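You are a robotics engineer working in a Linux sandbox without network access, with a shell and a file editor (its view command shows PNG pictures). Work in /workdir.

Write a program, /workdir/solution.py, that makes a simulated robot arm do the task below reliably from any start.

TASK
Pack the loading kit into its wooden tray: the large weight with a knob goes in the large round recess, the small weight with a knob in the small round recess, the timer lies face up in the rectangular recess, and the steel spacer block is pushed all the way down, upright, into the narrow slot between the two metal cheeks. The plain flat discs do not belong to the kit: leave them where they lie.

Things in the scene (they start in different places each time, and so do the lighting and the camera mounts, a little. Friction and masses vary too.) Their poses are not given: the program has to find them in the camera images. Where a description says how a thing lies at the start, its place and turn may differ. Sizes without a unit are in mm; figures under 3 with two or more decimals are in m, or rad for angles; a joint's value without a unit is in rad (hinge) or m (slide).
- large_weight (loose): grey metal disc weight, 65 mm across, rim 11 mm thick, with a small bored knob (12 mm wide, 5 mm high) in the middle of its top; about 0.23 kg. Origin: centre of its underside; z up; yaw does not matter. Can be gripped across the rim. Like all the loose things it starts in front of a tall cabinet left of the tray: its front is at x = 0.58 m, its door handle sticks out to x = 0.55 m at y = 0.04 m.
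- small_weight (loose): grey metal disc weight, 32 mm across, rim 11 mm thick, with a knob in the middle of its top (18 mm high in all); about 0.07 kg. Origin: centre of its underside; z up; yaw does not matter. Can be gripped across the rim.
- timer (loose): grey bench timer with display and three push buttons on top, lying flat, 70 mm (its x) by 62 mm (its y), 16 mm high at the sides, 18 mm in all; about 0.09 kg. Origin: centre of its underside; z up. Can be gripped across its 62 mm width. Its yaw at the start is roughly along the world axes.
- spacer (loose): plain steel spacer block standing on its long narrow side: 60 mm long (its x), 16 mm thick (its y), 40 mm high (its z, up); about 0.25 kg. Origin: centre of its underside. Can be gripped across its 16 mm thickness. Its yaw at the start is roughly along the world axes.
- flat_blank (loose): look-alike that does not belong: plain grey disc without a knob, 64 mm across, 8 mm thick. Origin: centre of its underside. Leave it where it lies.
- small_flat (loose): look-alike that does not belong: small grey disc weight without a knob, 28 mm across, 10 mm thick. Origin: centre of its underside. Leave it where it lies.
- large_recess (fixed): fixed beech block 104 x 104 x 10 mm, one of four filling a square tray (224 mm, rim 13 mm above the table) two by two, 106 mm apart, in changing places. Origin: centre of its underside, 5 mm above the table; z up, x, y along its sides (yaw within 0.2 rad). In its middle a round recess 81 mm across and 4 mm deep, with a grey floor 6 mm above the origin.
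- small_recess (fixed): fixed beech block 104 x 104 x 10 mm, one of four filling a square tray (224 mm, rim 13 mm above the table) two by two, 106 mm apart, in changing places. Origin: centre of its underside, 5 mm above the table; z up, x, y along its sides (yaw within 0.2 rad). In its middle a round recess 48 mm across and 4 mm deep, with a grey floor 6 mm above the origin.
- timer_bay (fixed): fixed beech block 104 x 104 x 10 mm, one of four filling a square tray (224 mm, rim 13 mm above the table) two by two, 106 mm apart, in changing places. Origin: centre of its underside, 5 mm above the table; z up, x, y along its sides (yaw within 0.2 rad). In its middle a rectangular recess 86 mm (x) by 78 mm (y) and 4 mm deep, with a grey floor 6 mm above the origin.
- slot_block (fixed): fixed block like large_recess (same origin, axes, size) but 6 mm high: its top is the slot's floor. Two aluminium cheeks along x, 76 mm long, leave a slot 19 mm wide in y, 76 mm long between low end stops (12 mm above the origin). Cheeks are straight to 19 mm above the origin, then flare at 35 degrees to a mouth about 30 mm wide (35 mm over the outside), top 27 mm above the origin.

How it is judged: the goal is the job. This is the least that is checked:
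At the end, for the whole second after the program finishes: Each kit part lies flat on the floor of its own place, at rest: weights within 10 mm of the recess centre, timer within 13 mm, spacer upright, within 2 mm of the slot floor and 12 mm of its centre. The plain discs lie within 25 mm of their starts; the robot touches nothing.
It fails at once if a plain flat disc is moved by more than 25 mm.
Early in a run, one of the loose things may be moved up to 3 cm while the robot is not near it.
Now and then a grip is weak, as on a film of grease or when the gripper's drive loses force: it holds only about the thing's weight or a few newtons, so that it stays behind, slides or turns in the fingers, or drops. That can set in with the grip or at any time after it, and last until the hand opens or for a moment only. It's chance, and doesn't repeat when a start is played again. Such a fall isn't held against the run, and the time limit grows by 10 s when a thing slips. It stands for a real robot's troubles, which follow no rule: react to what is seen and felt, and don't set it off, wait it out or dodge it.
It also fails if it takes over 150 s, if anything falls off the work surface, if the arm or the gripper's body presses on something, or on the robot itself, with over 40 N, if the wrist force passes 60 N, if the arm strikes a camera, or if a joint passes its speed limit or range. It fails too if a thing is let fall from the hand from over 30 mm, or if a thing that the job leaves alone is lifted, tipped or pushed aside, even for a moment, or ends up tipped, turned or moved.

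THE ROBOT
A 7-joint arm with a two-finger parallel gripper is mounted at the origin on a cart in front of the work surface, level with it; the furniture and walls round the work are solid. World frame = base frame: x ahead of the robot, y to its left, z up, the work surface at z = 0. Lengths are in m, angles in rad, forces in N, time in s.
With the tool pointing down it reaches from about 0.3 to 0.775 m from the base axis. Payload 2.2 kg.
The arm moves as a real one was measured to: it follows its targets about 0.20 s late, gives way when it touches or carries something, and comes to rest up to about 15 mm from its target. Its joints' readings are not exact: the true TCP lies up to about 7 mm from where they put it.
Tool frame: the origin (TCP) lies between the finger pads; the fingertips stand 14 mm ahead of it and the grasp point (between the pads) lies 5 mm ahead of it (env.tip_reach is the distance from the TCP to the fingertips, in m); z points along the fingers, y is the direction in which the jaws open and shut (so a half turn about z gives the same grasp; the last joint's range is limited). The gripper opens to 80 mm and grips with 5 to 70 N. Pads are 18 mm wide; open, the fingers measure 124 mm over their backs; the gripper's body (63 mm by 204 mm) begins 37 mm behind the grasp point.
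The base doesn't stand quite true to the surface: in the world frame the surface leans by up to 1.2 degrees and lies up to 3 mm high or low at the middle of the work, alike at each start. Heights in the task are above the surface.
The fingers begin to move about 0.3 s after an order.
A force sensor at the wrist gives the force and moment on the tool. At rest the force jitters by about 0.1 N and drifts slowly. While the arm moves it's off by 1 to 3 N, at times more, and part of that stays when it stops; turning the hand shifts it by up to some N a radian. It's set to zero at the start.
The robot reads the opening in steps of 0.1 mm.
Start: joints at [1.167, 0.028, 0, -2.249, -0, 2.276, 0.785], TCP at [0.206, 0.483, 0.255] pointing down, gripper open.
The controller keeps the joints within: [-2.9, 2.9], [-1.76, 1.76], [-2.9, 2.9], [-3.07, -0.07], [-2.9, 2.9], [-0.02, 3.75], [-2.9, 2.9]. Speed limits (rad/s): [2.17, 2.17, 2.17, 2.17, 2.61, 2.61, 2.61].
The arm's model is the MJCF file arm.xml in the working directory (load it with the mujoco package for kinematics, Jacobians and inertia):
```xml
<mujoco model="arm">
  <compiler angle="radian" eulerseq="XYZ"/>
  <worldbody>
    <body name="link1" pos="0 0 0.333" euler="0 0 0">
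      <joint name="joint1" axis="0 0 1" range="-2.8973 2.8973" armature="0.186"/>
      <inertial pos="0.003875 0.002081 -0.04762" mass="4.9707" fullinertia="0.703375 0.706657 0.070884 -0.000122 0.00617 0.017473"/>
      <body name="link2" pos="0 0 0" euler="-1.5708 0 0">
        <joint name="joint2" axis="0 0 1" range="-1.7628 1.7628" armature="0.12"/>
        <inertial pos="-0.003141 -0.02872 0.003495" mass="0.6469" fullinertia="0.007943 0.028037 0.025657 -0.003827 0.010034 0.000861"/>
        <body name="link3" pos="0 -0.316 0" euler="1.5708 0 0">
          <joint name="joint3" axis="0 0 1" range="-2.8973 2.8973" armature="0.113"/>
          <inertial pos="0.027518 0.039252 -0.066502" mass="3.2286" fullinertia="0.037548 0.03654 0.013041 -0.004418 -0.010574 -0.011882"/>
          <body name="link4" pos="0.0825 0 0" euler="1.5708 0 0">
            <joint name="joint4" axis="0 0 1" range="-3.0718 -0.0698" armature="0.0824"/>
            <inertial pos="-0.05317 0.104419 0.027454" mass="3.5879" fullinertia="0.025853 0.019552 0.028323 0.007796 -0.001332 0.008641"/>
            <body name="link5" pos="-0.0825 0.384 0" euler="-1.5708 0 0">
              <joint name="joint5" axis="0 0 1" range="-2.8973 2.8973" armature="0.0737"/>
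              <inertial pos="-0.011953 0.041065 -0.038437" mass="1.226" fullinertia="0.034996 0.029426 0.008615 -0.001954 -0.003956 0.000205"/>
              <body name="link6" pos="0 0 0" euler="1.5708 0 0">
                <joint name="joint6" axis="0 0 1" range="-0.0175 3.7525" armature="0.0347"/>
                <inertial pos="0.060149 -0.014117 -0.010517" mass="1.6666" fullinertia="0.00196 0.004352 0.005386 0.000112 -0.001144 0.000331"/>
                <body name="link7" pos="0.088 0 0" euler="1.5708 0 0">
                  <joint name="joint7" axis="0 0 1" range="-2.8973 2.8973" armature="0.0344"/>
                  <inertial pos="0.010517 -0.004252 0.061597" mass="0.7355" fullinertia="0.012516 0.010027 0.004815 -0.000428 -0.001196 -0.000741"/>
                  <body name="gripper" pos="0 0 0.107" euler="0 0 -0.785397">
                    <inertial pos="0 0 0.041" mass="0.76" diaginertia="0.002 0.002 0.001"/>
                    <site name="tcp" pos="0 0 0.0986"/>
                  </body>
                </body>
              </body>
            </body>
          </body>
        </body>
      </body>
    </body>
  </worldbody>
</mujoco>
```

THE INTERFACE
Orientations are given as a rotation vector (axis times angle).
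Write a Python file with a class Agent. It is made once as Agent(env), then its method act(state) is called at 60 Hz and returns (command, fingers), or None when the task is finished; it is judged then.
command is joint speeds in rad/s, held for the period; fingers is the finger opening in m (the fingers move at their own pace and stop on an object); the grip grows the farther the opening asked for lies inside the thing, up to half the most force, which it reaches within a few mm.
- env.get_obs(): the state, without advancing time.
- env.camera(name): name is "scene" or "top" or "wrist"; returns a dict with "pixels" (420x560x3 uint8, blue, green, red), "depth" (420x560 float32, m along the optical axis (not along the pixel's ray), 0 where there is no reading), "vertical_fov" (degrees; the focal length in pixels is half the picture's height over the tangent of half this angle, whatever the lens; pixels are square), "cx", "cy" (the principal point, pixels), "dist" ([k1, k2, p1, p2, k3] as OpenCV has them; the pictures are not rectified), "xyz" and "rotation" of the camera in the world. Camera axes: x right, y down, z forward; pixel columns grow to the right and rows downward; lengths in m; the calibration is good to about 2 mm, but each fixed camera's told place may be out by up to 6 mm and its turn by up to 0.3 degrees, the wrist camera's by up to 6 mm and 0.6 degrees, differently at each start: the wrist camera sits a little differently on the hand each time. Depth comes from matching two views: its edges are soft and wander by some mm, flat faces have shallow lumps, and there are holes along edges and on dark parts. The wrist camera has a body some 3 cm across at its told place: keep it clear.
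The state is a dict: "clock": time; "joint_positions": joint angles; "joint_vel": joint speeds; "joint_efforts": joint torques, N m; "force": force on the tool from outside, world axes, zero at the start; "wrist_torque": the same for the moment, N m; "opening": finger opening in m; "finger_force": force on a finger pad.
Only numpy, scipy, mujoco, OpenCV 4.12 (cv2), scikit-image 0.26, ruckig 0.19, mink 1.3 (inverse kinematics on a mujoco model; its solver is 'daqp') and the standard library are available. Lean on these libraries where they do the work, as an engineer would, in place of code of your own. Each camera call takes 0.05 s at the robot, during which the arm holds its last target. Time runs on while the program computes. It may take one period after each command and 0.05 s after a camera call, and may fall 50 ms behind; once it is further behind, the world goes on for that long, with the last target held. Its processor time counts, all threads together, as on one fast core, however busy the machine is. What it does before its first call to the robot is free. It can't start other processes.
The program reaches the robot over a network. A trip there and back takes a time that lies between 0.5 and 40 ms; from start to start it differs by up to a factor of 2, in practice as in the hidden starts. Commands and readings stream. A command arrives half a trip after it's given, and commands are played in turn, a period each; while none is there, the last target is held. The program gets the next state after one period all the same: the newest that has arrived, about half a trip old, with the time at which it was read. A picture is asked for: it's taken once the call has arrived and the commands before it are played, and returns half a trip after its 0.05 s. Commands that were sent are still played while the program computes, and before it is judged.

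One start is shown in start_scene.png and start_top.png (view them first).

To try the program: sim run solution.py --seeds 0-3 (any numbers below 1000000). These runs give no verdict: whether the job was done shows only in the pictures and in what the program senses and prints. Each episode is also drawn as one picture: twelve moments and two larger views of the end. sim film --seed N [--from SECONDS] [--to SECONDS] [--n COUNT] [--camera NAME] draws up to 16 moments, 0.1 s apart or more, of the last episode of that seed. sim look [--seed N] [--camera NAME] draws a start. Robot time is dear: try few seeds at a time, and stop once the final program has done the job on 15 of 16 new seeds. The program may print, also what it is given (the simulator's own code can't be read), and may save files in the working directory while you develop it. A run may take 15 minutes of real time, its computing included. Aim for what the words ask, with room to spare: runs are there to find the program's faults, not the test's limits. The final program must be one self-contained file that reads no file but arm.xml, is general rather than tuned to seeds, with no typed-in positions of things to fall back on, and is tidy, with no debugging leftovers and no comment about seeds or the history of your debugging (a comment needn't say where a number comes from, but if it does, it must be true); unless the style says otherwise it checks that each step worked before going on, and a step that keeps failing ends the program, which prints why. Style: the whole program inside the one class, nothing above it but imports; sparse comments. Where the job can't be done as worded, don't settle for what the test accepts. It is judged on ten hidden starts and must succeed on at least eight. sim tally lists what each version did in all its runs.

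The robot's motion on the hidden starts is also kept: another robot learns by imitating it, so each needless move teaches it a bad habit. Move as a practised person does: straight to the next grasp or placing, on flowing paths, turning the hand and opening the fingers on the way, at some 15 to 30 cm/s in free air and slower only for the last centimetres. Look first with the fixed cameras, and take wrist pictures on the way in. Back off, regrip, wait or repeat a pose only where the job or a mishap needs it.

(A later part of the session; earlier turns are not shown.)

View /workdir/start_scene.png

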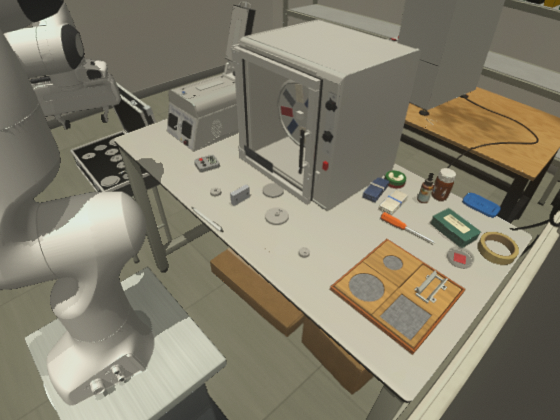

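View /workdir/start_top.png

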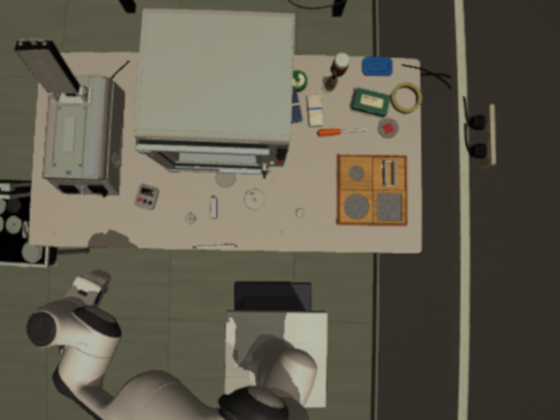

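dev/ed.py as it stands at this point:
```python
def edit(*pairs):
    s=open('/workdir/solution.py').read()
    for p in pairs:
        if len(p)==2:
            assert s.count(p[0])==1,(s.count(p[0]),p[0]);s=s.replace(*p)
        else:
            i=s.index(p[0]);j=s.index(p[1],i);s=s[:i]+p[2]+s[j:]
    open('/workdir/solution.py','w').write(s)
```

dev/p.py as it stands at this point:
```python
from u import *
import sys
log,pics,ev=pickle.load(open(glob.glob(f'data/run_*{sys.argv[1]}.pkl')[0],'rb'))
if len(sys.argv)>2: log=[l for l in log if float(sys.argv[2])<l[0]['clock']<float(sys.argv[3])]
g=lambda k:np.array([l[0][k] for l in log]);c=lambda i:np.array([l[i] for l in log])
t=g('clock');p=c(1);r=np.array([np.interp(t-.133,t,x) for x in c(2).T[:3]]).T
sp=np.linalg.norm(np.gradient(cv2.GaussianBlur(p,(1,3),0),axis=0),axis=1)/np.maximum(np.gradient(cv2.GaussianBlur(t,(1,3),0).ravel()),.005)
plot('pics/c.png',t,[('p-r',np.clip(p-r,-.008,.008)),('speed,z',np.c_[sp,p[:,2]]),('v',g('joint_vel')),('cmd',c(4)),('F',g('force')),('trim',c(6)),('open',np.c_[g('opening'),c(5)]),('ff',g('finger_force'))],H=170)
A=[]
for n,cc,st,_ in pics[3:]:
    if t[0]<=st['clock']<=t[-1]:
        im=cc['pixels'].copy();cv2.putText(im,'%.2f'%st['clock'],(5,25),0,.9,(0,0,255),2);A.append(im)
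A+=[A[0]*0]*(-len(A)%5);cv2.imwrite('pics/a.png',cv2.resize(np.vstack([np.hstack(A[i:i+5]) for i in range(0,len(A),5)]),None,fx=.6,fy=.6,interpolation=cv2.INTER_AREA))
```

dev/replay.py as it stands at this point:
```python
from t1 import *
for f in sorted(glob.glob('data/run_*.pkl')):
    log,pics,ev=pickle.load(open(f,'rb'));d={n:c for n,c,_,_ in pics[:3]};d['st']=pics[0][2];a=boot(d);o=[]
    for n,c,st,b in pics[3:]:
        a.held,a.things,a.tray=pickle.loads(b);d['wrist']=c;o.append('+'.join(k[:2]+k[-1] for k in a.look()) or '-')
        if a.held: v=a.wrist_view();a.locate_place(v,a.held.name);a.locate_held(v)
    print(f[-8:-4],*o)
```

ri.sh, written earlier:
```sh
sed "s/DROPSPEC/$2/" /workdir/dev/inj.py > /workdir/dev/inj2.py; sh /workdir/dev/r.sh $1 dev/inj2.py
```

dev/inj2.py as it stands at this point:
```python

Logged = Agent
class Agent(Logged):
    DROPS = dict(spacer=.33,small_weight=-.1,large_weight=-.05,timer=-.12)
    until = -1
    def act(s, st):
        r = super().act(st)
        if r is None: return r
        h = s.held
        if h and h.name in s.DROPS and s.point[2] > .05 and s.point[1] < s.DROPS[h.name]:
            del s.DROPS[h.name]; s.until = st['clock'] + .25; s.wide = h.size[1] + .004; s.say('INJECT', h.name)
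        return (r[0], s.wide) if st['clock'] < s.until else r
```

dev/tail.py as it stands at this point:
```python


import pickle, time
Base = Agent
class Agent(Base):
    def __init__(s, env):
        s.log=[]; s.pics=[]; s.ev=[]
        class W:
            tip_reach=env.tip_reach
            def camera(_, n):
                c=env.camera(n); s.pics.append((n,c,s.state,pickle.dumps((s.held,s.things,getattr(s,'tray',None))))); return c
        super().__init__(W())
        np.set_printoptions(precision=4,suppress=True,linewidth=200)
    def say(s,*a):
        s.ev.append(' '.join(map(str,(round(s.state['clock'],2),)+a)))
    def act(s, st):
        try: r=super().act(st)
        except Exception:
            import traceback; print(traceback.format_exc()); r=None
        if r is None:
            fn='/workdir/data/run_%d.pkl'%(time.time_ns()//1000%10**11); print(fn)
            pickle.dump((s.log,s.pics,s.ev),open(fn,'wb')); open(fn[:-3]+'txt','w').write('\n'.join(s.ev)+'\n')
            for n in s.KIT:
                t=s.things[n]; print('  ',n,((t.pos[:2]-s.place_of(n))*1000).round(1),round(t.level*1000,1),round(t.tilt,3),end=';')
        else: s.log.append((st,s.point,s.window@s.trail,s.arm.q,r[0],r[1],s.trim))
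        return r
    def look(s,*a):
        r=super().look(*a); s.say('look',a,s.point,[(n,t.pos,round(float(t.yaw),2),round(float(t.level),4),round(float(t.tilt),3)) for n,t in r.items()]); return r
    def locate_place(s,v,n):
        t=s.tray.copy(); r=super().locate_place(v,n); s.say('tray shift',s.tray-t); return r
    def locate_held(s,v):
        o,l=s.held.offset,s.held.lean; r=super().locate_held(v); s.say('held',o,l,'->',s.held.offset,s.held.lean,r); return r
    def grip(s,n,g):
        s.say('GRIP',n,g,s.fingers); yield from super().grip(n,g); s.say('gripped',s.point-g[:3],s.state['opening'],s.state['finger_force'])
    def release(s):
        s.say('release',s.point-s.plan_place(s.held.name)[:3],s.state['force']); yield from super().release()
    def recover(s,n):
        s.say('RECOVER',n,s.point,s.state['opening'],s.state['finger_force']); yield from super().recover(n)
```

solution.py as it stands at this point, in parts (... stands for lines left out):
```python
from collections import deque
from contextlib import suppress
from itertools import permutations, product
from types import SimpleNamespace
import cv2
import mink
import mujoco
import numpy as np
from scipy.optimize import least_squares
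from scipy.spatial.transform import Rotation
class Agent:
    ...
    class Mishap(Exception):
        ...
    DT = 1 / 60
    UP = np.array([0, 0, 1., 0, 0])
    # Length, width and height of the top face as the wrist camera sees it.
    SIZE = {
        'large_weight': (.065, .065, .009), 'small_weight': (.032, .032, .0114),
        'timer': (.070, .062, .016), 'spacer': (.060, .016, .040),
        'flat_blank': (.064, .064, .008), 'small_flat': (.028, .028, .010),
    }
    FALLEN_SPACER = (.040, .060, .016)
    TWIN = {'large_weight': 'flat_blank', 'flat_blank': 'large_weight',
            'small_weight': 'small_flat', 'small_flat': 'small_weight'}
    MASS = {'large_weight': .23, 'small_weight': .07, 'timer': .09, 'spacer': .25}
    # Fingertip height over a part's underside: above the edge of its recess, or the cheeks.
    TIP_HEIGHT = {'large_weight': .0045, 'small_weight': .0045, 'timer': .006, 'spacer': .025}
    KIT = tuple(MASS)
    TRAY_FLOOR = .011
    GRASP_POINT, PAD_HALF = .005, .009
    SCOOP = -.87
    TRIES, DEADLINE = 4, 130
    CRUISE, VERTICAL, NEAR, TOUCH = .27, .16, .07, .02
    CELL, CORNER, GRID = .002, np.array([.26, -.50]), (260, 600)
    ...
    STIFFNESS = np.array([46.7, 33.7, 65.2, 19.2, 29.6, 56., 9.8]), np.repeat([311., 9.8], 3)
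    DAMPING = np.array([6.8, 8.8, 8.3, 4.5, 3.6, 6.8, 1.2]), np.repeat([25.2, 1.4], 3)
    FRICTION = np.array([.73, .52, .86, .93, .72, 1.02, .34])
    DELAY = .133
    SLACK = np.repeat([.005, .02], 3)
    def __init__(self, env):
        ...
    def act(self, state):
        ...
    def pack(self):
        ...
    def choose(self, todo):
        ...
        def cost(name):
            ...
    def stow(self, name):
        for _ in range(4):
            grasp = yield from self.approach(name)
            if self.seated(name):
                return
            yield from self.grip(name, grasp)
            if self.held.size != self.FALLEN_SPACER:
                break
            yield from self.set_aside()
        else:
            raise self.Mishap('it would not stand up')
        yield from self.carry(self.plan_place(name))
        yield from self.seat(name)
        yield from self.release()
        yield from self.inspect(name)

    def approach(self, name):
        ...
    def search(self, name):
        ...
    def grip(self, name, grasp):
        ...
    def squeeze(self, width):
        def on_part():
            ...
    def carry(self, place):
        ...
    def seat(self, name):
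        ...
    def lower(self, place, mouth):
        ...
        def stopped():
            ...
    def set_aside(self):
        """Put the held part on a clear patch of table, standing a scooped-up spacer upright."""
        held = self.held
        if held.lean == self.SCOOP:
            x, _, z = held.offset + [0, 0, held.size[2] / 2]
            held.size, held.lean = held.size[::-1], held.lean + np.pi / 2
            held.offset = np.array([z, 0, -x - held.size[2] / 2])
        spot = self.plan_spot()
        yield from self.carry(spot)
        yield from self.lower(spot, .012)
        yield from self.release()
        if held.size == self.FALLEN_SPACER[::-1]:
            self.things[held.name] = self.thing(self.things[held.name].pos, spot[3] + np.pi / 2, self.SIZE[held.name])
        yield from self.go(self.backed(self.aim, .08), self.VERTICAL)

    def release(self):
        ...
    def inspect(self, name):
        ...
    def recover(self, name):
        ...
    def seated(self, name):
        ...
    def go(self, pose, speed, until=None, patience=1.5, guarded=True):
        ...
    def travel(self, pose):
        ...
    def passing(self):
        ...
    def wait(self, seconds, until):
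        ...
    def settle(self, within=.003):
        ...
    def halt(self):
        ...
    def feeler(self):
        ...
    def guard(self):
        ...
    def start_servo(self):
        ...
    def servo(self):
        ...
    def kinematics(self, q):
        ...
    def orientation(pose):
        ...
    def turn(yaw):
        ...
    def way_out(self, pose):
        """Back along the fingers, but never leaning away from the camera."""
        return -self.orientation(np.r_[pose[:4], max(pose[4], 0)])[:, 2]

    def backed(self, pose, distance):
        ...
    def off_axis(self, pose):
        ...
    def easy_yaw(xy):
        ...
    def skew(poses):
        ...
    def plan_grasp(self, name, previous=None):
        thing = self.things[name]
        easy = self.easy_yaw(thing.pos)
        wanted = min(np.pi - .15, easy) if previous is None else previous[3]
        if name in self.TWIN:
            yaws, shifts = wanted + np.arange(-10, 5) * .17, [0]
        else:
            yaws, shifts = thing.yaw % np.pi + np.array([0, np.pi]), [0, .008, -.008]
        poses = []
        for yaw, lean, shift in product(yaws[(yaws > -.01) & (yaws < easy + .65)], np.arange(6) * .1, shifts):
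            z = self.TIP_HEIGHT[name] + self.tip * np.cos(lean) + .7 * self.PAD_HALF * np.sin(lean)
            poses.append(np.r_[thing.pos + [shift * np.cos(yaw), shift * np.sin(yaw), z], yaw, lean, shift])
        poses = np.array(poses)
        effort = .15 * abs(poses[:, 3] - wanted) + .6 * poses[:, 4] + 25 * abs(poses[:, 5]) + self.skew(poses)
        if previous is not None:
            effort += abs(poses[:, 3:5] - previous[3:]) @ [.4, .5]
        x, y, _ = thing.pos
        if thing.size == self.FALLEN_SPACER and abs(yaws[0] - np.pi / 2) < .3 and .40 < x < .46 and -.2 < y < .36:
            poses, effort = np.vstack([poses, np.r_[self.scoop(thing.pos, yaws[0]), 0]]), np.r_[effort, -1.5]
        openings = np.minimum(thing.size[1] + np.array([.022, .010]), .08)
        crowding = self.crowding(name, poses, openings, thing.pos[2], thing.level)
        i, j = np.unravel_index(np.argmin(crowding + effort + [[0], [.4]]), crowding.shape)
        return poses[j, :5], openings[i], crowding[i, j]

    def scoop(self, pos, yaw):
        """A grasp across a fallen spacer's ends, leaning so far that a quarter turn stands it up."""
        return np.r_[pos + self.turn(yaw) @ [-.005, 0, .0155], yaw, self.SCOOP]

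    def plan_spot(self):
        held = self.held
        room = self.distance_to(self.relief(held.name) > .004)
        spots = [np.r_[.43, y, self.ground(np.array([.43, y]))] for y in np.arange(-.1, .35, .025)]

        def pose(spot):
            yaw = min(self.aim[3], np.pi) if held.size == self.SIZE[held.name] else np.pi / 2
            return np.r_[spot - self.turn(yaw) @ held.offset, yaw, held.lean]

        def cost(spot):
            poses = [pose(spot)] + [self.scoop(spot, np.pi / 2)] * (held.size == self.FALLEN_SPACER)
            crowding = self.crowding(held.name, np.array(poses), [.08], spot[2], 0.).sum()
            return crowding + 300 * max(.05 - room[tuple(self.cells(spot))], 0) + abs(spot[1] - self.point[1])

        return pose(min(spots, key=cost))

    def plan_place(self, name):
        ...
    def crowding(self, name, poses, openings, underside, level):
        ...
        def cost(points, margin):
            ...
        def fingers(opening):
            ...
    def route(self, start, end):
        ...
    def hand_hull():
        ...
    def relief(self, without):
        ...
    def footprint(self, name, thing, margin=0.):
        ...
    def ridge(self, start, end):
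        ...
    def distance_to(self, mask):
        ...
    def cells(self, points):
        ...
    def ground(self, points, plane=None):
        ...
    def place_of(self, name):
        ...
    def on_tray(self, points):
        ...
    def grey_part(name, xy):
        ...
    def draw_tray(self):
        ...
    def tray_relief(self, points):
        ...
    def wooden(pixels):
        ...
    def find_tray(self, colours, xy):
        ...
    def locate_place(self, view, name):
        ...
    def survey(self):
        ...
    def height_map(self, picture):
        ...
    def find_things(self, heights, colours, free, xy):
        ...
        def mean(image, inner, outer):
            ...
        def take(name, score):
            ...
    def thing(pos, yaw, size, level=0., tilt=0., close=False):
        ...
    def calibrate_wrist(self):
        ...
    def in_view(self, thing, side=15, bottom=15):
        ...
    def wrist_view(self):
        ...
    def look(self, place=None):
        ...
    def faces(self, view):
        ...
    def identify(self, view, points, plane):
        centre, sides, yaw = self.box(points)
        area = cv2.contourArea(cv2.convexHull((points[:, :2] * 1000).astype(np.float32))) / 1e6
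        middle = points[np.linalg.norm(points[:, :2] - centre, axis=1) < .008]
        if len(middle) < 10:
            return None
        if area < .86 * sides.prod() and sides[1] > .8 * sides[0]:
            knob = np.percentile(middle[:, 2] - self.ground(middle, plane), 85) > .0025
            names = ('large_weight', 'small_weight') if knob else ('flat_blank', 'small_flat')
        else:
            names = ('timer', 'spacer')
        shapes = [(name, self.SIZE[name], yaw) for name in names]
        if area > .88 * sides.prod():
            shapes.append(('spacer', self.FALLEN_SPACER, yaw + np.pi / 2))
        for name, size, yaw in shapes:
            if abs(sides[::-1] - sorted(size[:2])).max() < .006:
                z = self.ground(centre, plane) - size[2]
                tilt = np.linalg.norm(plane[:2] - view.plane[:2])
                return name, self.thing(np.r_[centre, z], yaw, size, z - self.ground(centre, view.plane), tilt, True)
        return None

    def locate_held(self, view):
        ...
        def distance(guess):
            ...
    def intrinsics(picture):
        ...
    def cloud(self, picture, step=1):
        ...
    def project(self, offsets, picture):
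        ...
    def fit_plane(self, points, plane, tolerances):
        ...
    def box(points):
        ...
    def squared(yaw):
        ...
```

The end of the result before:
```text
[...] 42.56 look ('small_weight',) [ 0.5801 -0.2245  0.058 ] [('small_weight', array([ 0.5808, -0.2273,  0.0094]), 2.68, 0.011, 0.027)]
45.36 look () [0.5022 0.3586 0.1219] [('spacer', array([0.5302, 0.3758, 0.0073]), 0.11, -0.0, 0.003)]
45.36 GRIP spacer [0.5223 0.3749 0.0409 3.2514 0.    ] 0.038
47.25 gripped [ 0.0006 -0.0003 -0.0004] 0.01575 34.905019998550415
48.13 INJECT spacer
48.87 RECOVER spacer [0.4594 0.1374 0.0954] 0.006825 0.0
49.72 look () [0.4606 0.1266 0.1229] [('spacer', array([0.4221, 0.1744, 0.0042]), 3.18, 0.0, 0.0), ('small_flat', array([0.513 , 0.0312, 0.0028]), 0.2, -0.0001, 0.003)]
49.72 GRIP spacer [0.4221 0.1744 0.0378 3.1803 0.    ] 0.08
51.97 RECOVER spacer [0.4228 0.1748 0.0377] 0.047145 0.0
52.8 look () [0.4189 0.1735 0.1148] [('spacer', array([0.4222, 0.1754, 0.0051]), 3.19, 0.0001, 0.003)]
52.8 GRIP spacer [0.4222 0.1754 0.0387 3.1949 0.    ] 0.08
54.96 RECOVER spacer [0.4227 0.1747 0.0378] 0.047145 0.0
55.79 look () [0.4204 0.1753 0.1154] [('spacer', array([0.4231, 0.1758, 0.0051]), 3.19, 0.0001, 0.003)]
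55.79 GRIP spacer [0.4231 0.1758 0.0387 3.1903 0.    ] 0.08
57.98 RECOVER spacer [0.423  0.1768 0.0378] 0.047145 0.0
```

```bash
cd /workdir; cat > dev/e6.py <<'E'
from ed import edit
edit(("        poses = []\n","        tip_height = .005 if thing.size == self.FALLEN_SPACER else self.TIP_HEIGHT[name]\n        poses = []\n"),
("z = self.TIP_HEIGHT[name] + self.tip","z = tip_height + self.tip"))
E
python3 dev/e6.py; sh dev/ri.sh 7 "spacer=.33"; cut -c1-250 $(ls -t data/run_*.txt | head -1) | grep -v "tray shift" | sed -n '/INJECT/,$p'; sim film --seed 7 --from 32 --to 54 --n 16;  sh dev/ri.sh 9 "spacer=-.09"; cut -c1-250 $(ls -t data/run_*.txt | head -1) | grep -v "tray shift" | sed -n '/INJECT/,$p'
```

```text
seed 7: ran (63.83 s, 0.41 s of it while the program computed)
  peaks (forces smoothed over 0.04 s; joint_speed as a share of its limit): {'wrist_N': 3.77, 'joint_speed': 0.61}
  printed:
    spacer: it slipped out of the fingers
    spacer: not found on the table
    spacer: not found on the table
    spacer: not found on the table
    Stopped: spacer failed 4 times; not packed: spacer
    /workdir/data/run_16949791153.pkl
       large_weight [-0.   0.5] 11.1 0.001;   small_weight [-1.6  0.6] 10.9 0.016;   timer [1.7 1. ] 11.3 0.005;   spacer [ -3.8 458.3] 0.0 0.004;
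seed 7 drawn, picture: /workdir/pics/film_24_7.png
1 run
30.06 INJECT spacer
30.79 RECOVER spacer [0.4596 0.1375 0.0954] 0.006825 0.0
31.64 look () [0.4607 0.1263 0.1227] [('small_flat', array([0.5127, 0.0306, 0.0028]), 2.46, -0.0001, 0.008)]
32.41 look () [0.4564 0.1379 0.1725] [('flat_blank', array([0.5028, 0.2108, 0.0062]), 1.64, 0.0, 0.003), ('small_flat', array([0.513 , 0.0313, 0.0033]), 2.83, -0.0001, 0.021)]
33.1 look () [0.4542 0.202  0.1909] [('flat_blank', array([0.5044, 0.2106, 0.0063]), 0.06, 0.0001, 0.003), ('small_flat', array([0.5135, 0.033 , 0.003 ]), 0.1, 0.0001, 0.025)]
34.18 look () [0.4496 0.0563 0.1894] [('small_flat', array([0.5121, 0.031 , 0.0042]), 3.08, 0.0001, 0.009)]
35.95 look () [0.4508 0.3821 0.1899] []
38.37 look () [ 0.4514 -0.1234  0.1903] [('large_weight', array([ 0.4789, -0.2134,  0.0124]), 1.19, 0.011, 0.003), ('small_flat', array([0.5081, 0.0281, 0.0024]), 1.83, -0.0001, 0.026), ('small_weight', array([ 0.5826, -0.2253,  0.0137]), 2.05, 0.011
39.47 look () [ 0.5436 -0.2777  0.1895] [('timer', array([ 0.5712, -0.3321,  0.0103]), 3.01, 0.0113, 0.01), ('small_weight', array([ 0.5803, -0.228 ,  0.0098]), 0.31, 0.011, 0.033)]
40.23 look () [ 0.4684 -0.319   0.1919] [('large_weight', array([ 0.475 , -0.2147,  0.0096]), 2.06, 0.011, 0.001), ('small_weight', array([ 0.5789, -0.2276,  0.0101]), 0.15, 0.011, 0.021), ('timer', array([ 0.5708, -0.3315,  0.011 ]), 3.03, 0.0114, 0
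40.23 RECOVER spacer [ 0.4684 -0.319   0.1919] 0.03801 0.0
42.42 look () [0.4597 0.1263 0.1198] [('small_flat', array([0.5131, 0.0312, 0.0029]), 3.1, -0.0, 0.002)]
43.18 look () [0.4554 0.138  0.1728] [('flat_blank', array([0.5029, 0.2106, 0.0062]), 0.26, 0.0, 0.003), ('small_flat', array([0.5132, 0.0317, 0.0034]), 1.8, -0.0, 0.01)]
43.88 look () [0.454  0.2017 0.1916] [('flat_blank', array([0.5042, 0.211 , 0.0063]), 0.01, 0.0001, 0.005), ('small_flat', array([0.513 , 0.0325, 0.003 ]), 1.66, 0.0, 0.022)]
44.96 look () [0.4496 0.0561 0.1895] [('small_flat', array([0.5121, 0.0308, 0.0041]), 3.12, -0.0, 0.011)]
46.73 look () [0.4508 0.3819 0.1899] []
49.14 look () [ 0.4513 -0.1235  0.1902] [('large_weight', array([ 0.4787, -0.2133,  0.0125]), 2.52, 0.011, 0.002), ('small_flat', array([0.5081, 0.0283, 0.0024]), 2.6, -0.0001, 0.023), ('small_weight', array([ 0.5831, -0.2253,  0.0135]), 2.91, 0.0111
50.24 look () [ 0.5436 -0.2778  0.1895] [('timer', array([ 0.5711, -0.3321,  0.0103]), 3.02, 0.0113, 0.011), ('small_weight', array([ 0.5799, -0.2283,  0.0099]), 3.0, 0.0111, 0.033)]
51.01 look () [ 0.4684 -0.3191  0.1919] [('large_weight', array([ 0.4749, -0.2148,  0.0096]), 2.06, 0.0111, 0.002), ('small_weight', array([ 0.5795, -0.227 ,  0.01  ]), 0.08, 0.0108, 0.036), ('timer', array([ 0.5709, -0.3316,  0.0109]), 3.02, 0.0113,
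51.01 RECOVER spacer [ 0.4684 -0.3191  0.1919] 0.03801 0.0
53.21 look () [0.4597 0.1263 0.1198] [('small_flat', array([0.5127, 0.0309, 0.0029]), 1.8, -0.0, 0.011)]
53.98 look () [0.4553 0.138  0.1728] [('flat_blank', array([0.5024, 0.2112, 0.0062]), 1.6, 0.0001, 0.003), ('small_flat', array([0.5132, 0.0319, 0.0033]), 2.35, -0.0001, 0.021)]
54.67 look () [0.454  0.2017 0.1917] [('flat_blank', array([0.5042, 0.211 , 0.0063]), 0.01, 0.0001, 0.002), ('small_flat', array([0.5141, 0.033 , 0.0029]), 0.24, -0.0001, 0.026)]
55.75 look () [0.4495 0.0561 0.1895] [('small_flat', array([0.5112, 0.0308, 0.0042]), 3.14, 0.0001, 0.021)]
57.51 look () [0.4508 0.3819 0.1899] []
59.92 look () [ 0.4514 -0.1235  0.1903] [('large_weight', array([ 0.4794, -0.2133,  0.0124]), 2.5, 0.011, 0.004), ('small_flat', array([0.508 , 0.0282, 0.0024]), 0.84, -0.0001, 0.017), ('small_weight', array([ 0.5831, -0.2252,  0.0135]), 2.23, 0.0111
61.02 look () [ 0.5436 -0.2778  0.1895] [('timer', array([ 0.5712, -0.3323,  0.0103]), 3.03, 0.0113, 0.011), ('small_weight', array([ 0.58  , -0.2282,  0.0099]), 0.6, 0.0111, 0.045)]
61.78 look () [ 0.4684 -0.3191  0.1919] [('large_weight', array([ 0.4749, -0.215 ,  0.0096]), 2.14, 0.0111, 0.001), ('small_weight', array([ 0.5787, -0.2264,  0.0101]), 0.45, 0.0109, 0.016), ('timer', array([ 0.5705, -0.3314,  0.0109]), 3.02, 0.0113,
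61.78 RECOVER spacer [ 0.4684 -0.3191  0.1919] 0.03801 0.0
picture: /workdir/pics/part_1_7.png
seed 9: stopped at 89.71 s: the program stopped with an error, or used up its computing time (89.71 s, 0.16 s of it while the program computed)
  peaks (forces smoothed over 0.04 s; joint_speed as a share of its limit): {'wrist_N': 7.17, 'joint_speed': 0.78}
  printed:
    Traceback (most recent call last):
      File "/workdir/dev/logged.py", line 978, in act
        r = super().act(st)
      File "/workdir/dev/logged.py", line 955, in act
        pickle.dump((s.log,s.pics,s.ev),open(fn,'wb')); open(fn[:-3]+'txt','w').write('\n'.join(s.ev)+'\n')
        ~~~~~~~~~~~^^^^^^^^^^^^^^^^^^^^^^^^^^^^^^^^^^^
    OSError: [Errno 27] File too large
    spacer: it slipped out of the fingers
    spacer: could not get a clear view of it
    spacer: could not get a clear view of it
    spacer: could not get a clear view of it
    Stopped: spacer failed 4 times; not packed: spacer
    /workdir/data/run_17057026907.pkl
seed 9 drawn, picture: /workdir/pics/film_25_9.png
1 run
30.06 INJECT spacer
30.79 RECOVER spacer [0.4596 0.1375 0.0954] 0.006825 0.0
31.64 look () [0.4607 0.1263 0.1227] [('small_flat', array([0.5127, 0.0306, 0.0028]), 2.46, -0.0001, 0.008)]
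32.41 look () [0.4564 0.1379 0.1725] [('flat_blank', array([0.5028, 0.2108, 0.0062]), 1.64, 0.0, 0.003), ('small_flat', array([0.513 , 0.0313, 0.0033]), 2.83, -0.0001, 0.021)]
33.1 look () [0.4542 0.202  0.1909] [('flat_blank', array([0.5044, 0.2106, 0.0063]), 0.06, 0.0001, 0.003), ('small_flat', array([0.5135, 0.033 , 0.003 ]), 0.1, 0.0001, 0.025)]
34.18 look () [0.4496 0.0563 0.1894] [('small_flat', array([0.5121, 0.031 , 0.0042]), 3.08, 0.0001, 0.009)]
35.95 look () [0.4508 0.3821 0.1899] []
38.37 look () [ 0.4514 -0.1234  0.1903] [('large_weight', array([ 0.4789, -0.2134,  0.0124]), 1.19, 0.011, 0.003), ('small_flat', array([0.5081, 0.0281, 0.0024]), 1.83, -0.0001, 0.026), ('small_weight', array([ 0.5826, -0.2253,  0.0137]), 2.05, 0.011
39.47 look () [ 0.5436 -0.2777  0.1895] [('timer', array([ 0.5712, -0.3321,  0.0103]), 3.01, 0.0113, 0.01), ('small_weight', array([ 0.5803, -0.228 ,  0.0098]), 0.31, 0.011, 0.033)]
40.23 look () [ 0.4684 -0.319   0.1919] [('large_weight', array([ 0.475 , -0.2147,  0.0096]), 2.06, 0.011, 0.001), ('small_weight', array([ 0.5789, -0.2276,  0.0101]), 0.15, 0.011, 0.021), ('timer', array([ 0.5708, -0.3315,  0.011 ]), 3.03, 0.0114, 0
40.23 RECOVER spacer [ 0.4684 -0.319   0.1919] 0.03801 0.0
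42.42 look () [0.4597 0.1263 0.1198] [('small_flat', array([0.5131, 0.0312, 0.0029]), 3.1, -0.0, 0.002)]
43.18 look () [0.4554 0.138  0.1728] [('flat_blank', array([0.5029, 0.2106, 0.0062]), 0.26, 0.0, 0.003), ('small_flat', array([0.5132, 0.0317, 0.0034]), 1.8, -0.0, 0.01)]
43.88 look () [0.454  0.2017 0.1916] [('flat_blank', array([0.5042, 0.211 , 0.0063]), 0.01, 0.0001, 0.005), ('small_flat', array([0.513 , 0.0325, 0.003 ]), 1.66, 0.0, 0.022)]
44.96 look () [0.4496 0.0561 0.1895] [('small_flat', array([0.5121, 0.0308, 0.0041]), 3.12, -0.0, 0.011)]
46.73 look () [0.4508 0.3819 0.1899] []
49.14 look () [ 0.4513 -0.1235  0.1902] [('large_weight', array([ 0.4787, -0.2133,  0.0125]), 2.52, 0.011, 0.002), ('small_flat', array([0.5081, 0.0283, 0.0024]), 2.6, -0.0001, 0.023), ('small_weight', array([ 0.5831, -0.2253,  0.0135]), 2.91, 0.0111
50.24 look () [ 0.5436 -0.2778  0.1895] [('timer', array([ 0.5711, -0.3321,  0.0103]), 3.02, 0.0113, 0.011), ('small_weight', array([ 0.5799, -0.2283,  0.0099]), 3.0, 0.0111, 0.033)]
51.01 look () [ 0.4684 -0.3191  0.1919] [('large_weight', array([ 0.4749, -0.2148,  0.0096]), 2.06, 0.0111, 0.002), ('small_weight', array([ 0.5795, -0.227 ,  0.01  ]), 0.08, 0.0108, 0.036), ('timer', array([ 0.5709, -0.3316,  0.0109]), 3.02, 0.0113,
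51.01 RECOVER spacer [ 0.4684 -0.3191  0.1919] 0.03801 0.0
53.21 look () [0.4597 0.1263 0.1198] [('small_flat', array([0.5127, 0.0309, 0.0029]), 1.8, -0.0, 0.011)]
53.98 look () [0.4553 0.138  0.1728] [('flat_blank', array([0.5024, 0.2112, 0.0062]), 1.6, 0.0001, 0.003), ('small_flat', array([0.5132, 0.0319, 0.0033]), 2.35, -0.0001, 0.021)]
54.67 look () [0.454  0.2017 0.1917] [('flat_blank', array([0.5042, 0.211 , 0.0063]), 0.01, 0.0001, 0.002), ('small_flat', array([0.5141, 0.033 , 0.0029]), 0.24, -0.0001, 0.026)]
55.75 look () [0.4495 0.0561 0.1895] [('small_flat', array([0.5112, 0.0308, 0.0042]), 3.14, 0.0001, 0.021)]
57.51 look () [0.4508 0.3819 0.1899] []
59.92 look () [ 0.4514 -0.1235  0.1903] [('large_weight', array([ 0.4794, -0.2133,  0.0124]), 2.5, 0.011, 0.004), ('small_flat', array([0.508 , 0.0282, 0.0024]), 0.84, -0.0001, 0.017), ('small_weight', array([ 0.5831, -0.2252,  0.0135]), 2.23, 0.0111
61.02 look () [ 0.5436 -0.2778  0.1895] [('timer', array([ 0.5712, -0.3323,  0.0103]), 3.03, 0.0113, 0.011), ('small_weight', array([ 0.58  , -0.2282,  0.0099]), 0.6, 0.0111, 0.045)]
61.78 look () [ 0.4684 -0.3191  0.1919] [('large_weight', array([ 0.4749, -0.215 ,  0.0096]), 2.14, 0.0111, 0.001), ('small_weight', array([ 0.5787, -0.2264,  0.0101]), 0.45, 0.0109, 0.016), ('timer', array([ 0.5705, -0.3314,  0.0109]), 3.02, 0.0113,
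61.78 RECOVER spacer [ 0.4684 -0.3191  0.1919] 0.03801 0.0
```

```bash
cd /workdir; rm data/run_17057026907.pkl; python3 dev/p.py 1153 31 35; sim film --seed 9 --from 30 --to 50 --n 16 --camera wrist
```

View /workdir/pics/a.png

View /workdir/pics/film_25_9.png

View /workdir/pics/part_2_9.png

```text
picture: /workdir/pics/part_2_9.png
```

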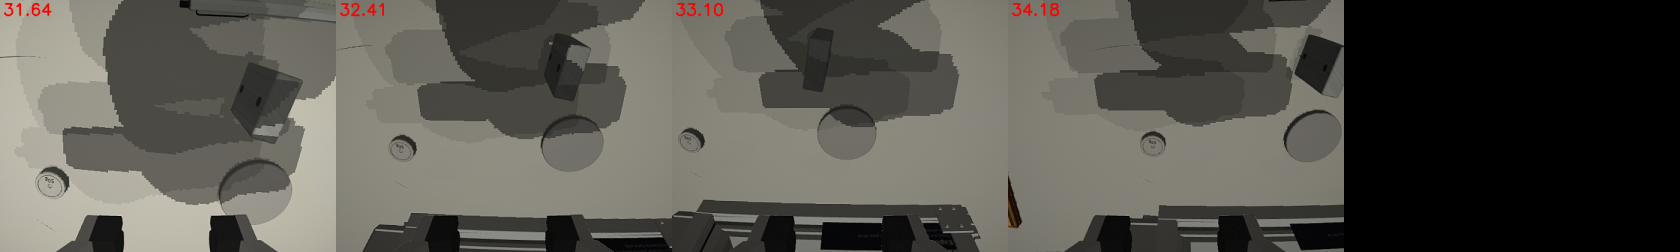

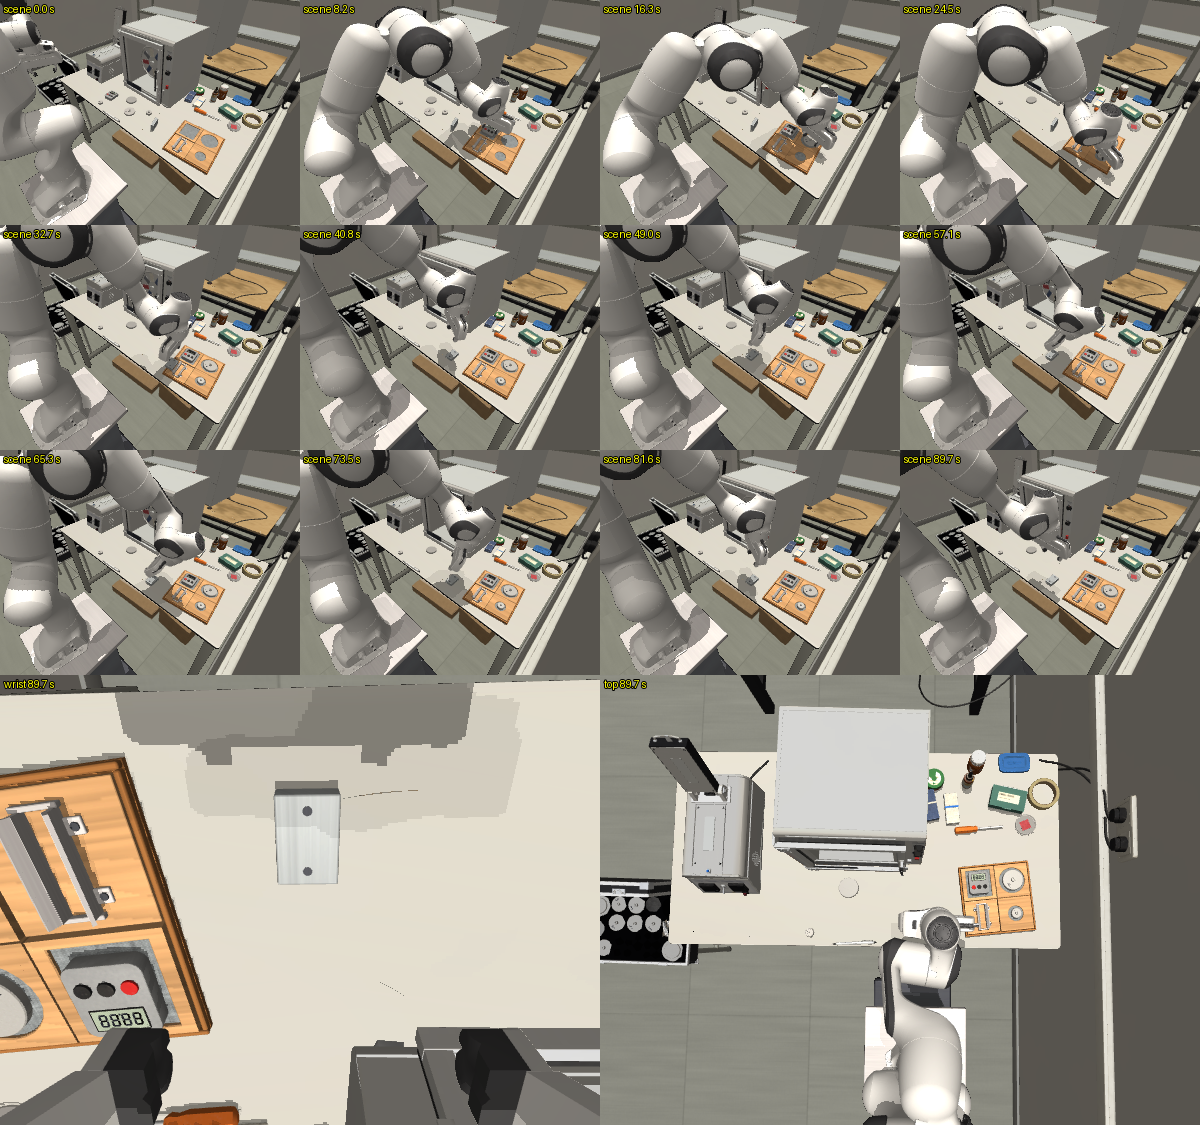

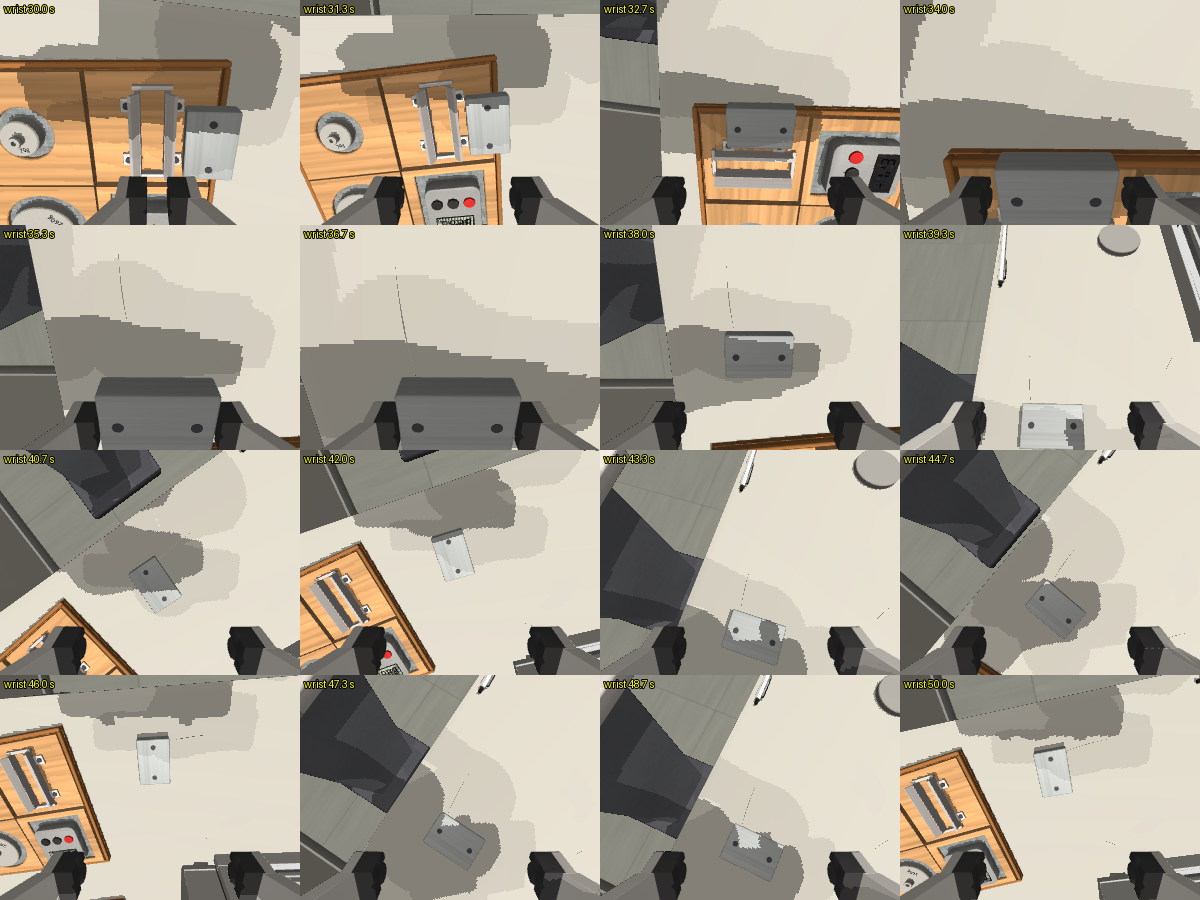

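```bash
cd /workdir; cat > dev/e7.py <<'E'
from ed import edit
edit(("    FALLEN_SPACER = (.040, .060, .016)\n","    # A dropped spacer on its side or on its end, each with the fingertip height for lifting it.\n    FALLEN = {(.040, .060, .016): .005, (.040, .016, .060): .040}\n"),
("if self.held.size != self.FALLEN_SPACER:","if self.held.size not in self.FALLEN:"),
("""        if held.size == self.FALLEN_SPACER[::-1]:
            self.things[held.name] = self.thing(self.things[held.name].pos, spot[3] + np.pi / 2, self.SIZE[held.name])
""","""        thing = self.things[held.name]
        if thing.size not in self.FALLEN and thing.size[0] < thing.size[1]:
            thing.size, thing.yaw = self.SIZE[held.name], thing.yaw + np.pi / 2
"""),
(".005 if thing.size == self.FALLEN_SPACER else self.TIP_HEIGHT[name]","self.FALLEN.get(thing.size, self.TIP_HEIGHT[name])"),
("if thing.size == self.FALLEN_SPACER and abs","if thing.size in self.FALLEN and abs"),
("and -.2 < y < .36:","and y < .36 and thing.level < .002:"),
("self.scoop(thing.pos, yaws[0])","self.scoop(thing.pos, yaws[0], thing.size)"),
("    def scoop(","    def plan_spot",'''    def scoop(self, pos, yaw, size):
        """A grasp on a fallen spacer, leaning so far that a quarter turn stands it up."""
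        return np.r_[pos + self.turn(yaw) @ [-.005, 0, size[2] / 2 + .0075], yaw, self.SCOOP]

'''),
("if held.size == self.SIZE[held.name] else np.pi / 2","if self.things[held.name].size not in self.FALLEN else np.pi / 2"),
("[self.scoop(spot, np.pi / 2)] * (held.size == self.FALLEN_SPACER)","[self.scoop(spot, np.pi / 2, held.size)] * (held.size in self.FALLEN)"),
("        shapes = [(name, self.SIZE[name], yaw)","                z = self.ground(centre, plane)","""        shapes = [(name, self.SIZE[name]) for name in names]
        if area > .85 * sides.prod():
            shapes += [('spacer', size) for size in self.FALLEN]
        top = self.ground(centre, plane) - self.ground(centre, view.plane)
        for name, size in shapes:
            if abs(sides[::-1] - sorted(size[:2])).max() < .006 and top > size[2] - .003:
                yaw += np.pi / 2 * (size[0] < size[1])
"""),
("z - self.ground(centre, view.plane), tilt, True)","top - size[2], tilt, True)"),
('''"""Back along the fingers, but never leaning away from the camera."""''','''"""Back along the fingers, or more steeply where the hand leans away from its camera."""'''),
("max(pose[4], 0)])","max(pose[4], .6 * pose[4])])"),
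)
E
python3 dev/e7.py; grep -n FALLEN_ solution.py; sed -i 's/pickle.dump((s.log,s.pics,s.ev)/pickle.dump((s.log,s.pics[:3]+s.pics[3:][-28:],s.ev)/' dev/tail.py
export OMP_NUM_THREADS=1 OPENBLAS_NUM_THREADS=1; python3 dev/replay.py | tail -3 && sh dev/ri.sh 9 "spacer=-.09"; cut -c1-200 $(ls -t data/run_*.txt | head -1) | grep -v "tray shift" | sed -n '/INJECT/,$p' | head -40
```

```text
3515 smt smt+tir tir - tir lat+smt lat+smt - lat smt - smt spr - spr
6897 smt lat+flk lat - lat lat - lat tir+smt - tir tir - tir smt smt smt - smt spr spr+smt spr spr
1153 smt lat+flk - lat tir+smt - tir smt - smt spr spr+smt spr+flk+smt spr+flk+smt smt - lat+smt+smt tir+smt lat+smt+tir spr+smt spr+flk+smt spr+flk+smt smt - lat+smt+smt tir+smt lat+smt+tir spr+smt spr+flk+smt spr+flk+smt smt - lat+smt+smt tir+smt lat+smt+tir
seed 9: ran (61.79 s, 0.3 s of it while the program computed)
  peaks (forces smoothed over 0.04 s; joint_speed as a share of its limit): {'wrist_N': 7.51, 'joint_speed': 0.79}
  printed:
    spacer: it slipped out of the fingers
    spacer: it slipped out of the fingers
    All four parts were seen lying in their places.
    /workdir/data/run_17169292665.pkl
       large_weight [ 1.  -3.1] 11.0 0.001;   small_weight [ 0.1 -1.6] 11.0 0.029;   timer [2.  1.6] 11.2 0.008;   spacer [ 1.3 -0.3] 11.0 0.011;
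seed 9 drawn, picture: /workdir/pics/film_26_9.png
1 run
29.27 INJECT spacer
29.69 held [ 0.0007  0.     -0.0335] 0.0 -> [ 0.0007  0.     -0.0335] 0.0 None
30.02 RECOVER spacer [ 0.4448 -0.2116  0.0802] 0.006195 0.0
30.76 look () [ 0.443  -0.2123  0.1077] [('spacer', array([ 0.4399, -0.164 ,  0.0123]), 1.67, 0.0126, 0.079)]
32.41 look () [ 0.4401 -0.1756  0.121 ] [('spacer', array([ 0.4405, -0.1645,  0.013 ]), 1.67, 0.0126, 0.077)]
32.41 GRIP spacer [ 0.4405 -0.1645  0.0266  1.6744  0.    ] 0.08
34.31 gripped [ 0.0001  0.0001 -0.0007] 0.059745 35.32973527908325
36.79 release [-0.0129  0.1636 -0.0076] [-2.2603  0.3244  5.4798]
39.14 look () [ 0.4303 -0.09    0.0984] [('spacer', array([ 0.4286, -0.0527, -0.0009]), 4.71, 0.0, 0.003)]
39.14 GRIP spacer [ 0.4286 -0.0577  0.0146  1.5691 -0.87  ] 0.08
41.12 gripped [ 0.0015 -0.001  -0.0014] 0.059745 35.161070823669434
45.63 release [-0.0078  0.1704 -0.0105] [-1.1878  1.6143  3.7805]
48.42 look () [ 0.4201 -0.043   0.124 ] [('spacer', array([ 0.4333, -0.0545,  0.002 ]), 3.14, 0.0001, 0.014)]
50.93 look () [ 0.4339 -0.0533  0.1257] [('spacer', array([ 0.4328, -0.0542,  0.002 ]), 0.0, 0.0001, 0.009)]
50.93 GRIP spacer [ 0.4328 -0.0542  0.0356  3.1447  0.    ] 0.038
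52.93 gripped [ 0.0002  0.0001 -0.0006] 0.015855 20.324178636074066
53.43 RECOVER spacer [ 0.434  -0.0545  0.0588] 0.006615 0.0
54.08 look () [ 0.4342 -0.0644  0.1227] [('spacer', array([ 0.4323, -0.0546,  0.0019]), 0.02, 0.0001, 0.009)]
54.08 GRIP spacer [ 0.4323 -0.0546  0.0355  3.1572  0.    ] 0.038
55.92 gripped [ 0.     -0.0001 -0.0003] 0.015855 21.346461474895477
57.22 held [ 0.     -0.     -0.0333] 0.0 -> [-0.0002  0.     -0.0335] 0.0 None
58.62 release [ 0.0002  0.0008 -0.0003] [-4.1167  3.3024 11.0154]
59.6 look ('spacer',) [ 0.4423 -0.2137  0.0841] [('spacer', array([ 0.445 , -0.2129,  0.0106]), 0.1, 0.011, 0.011)]
```

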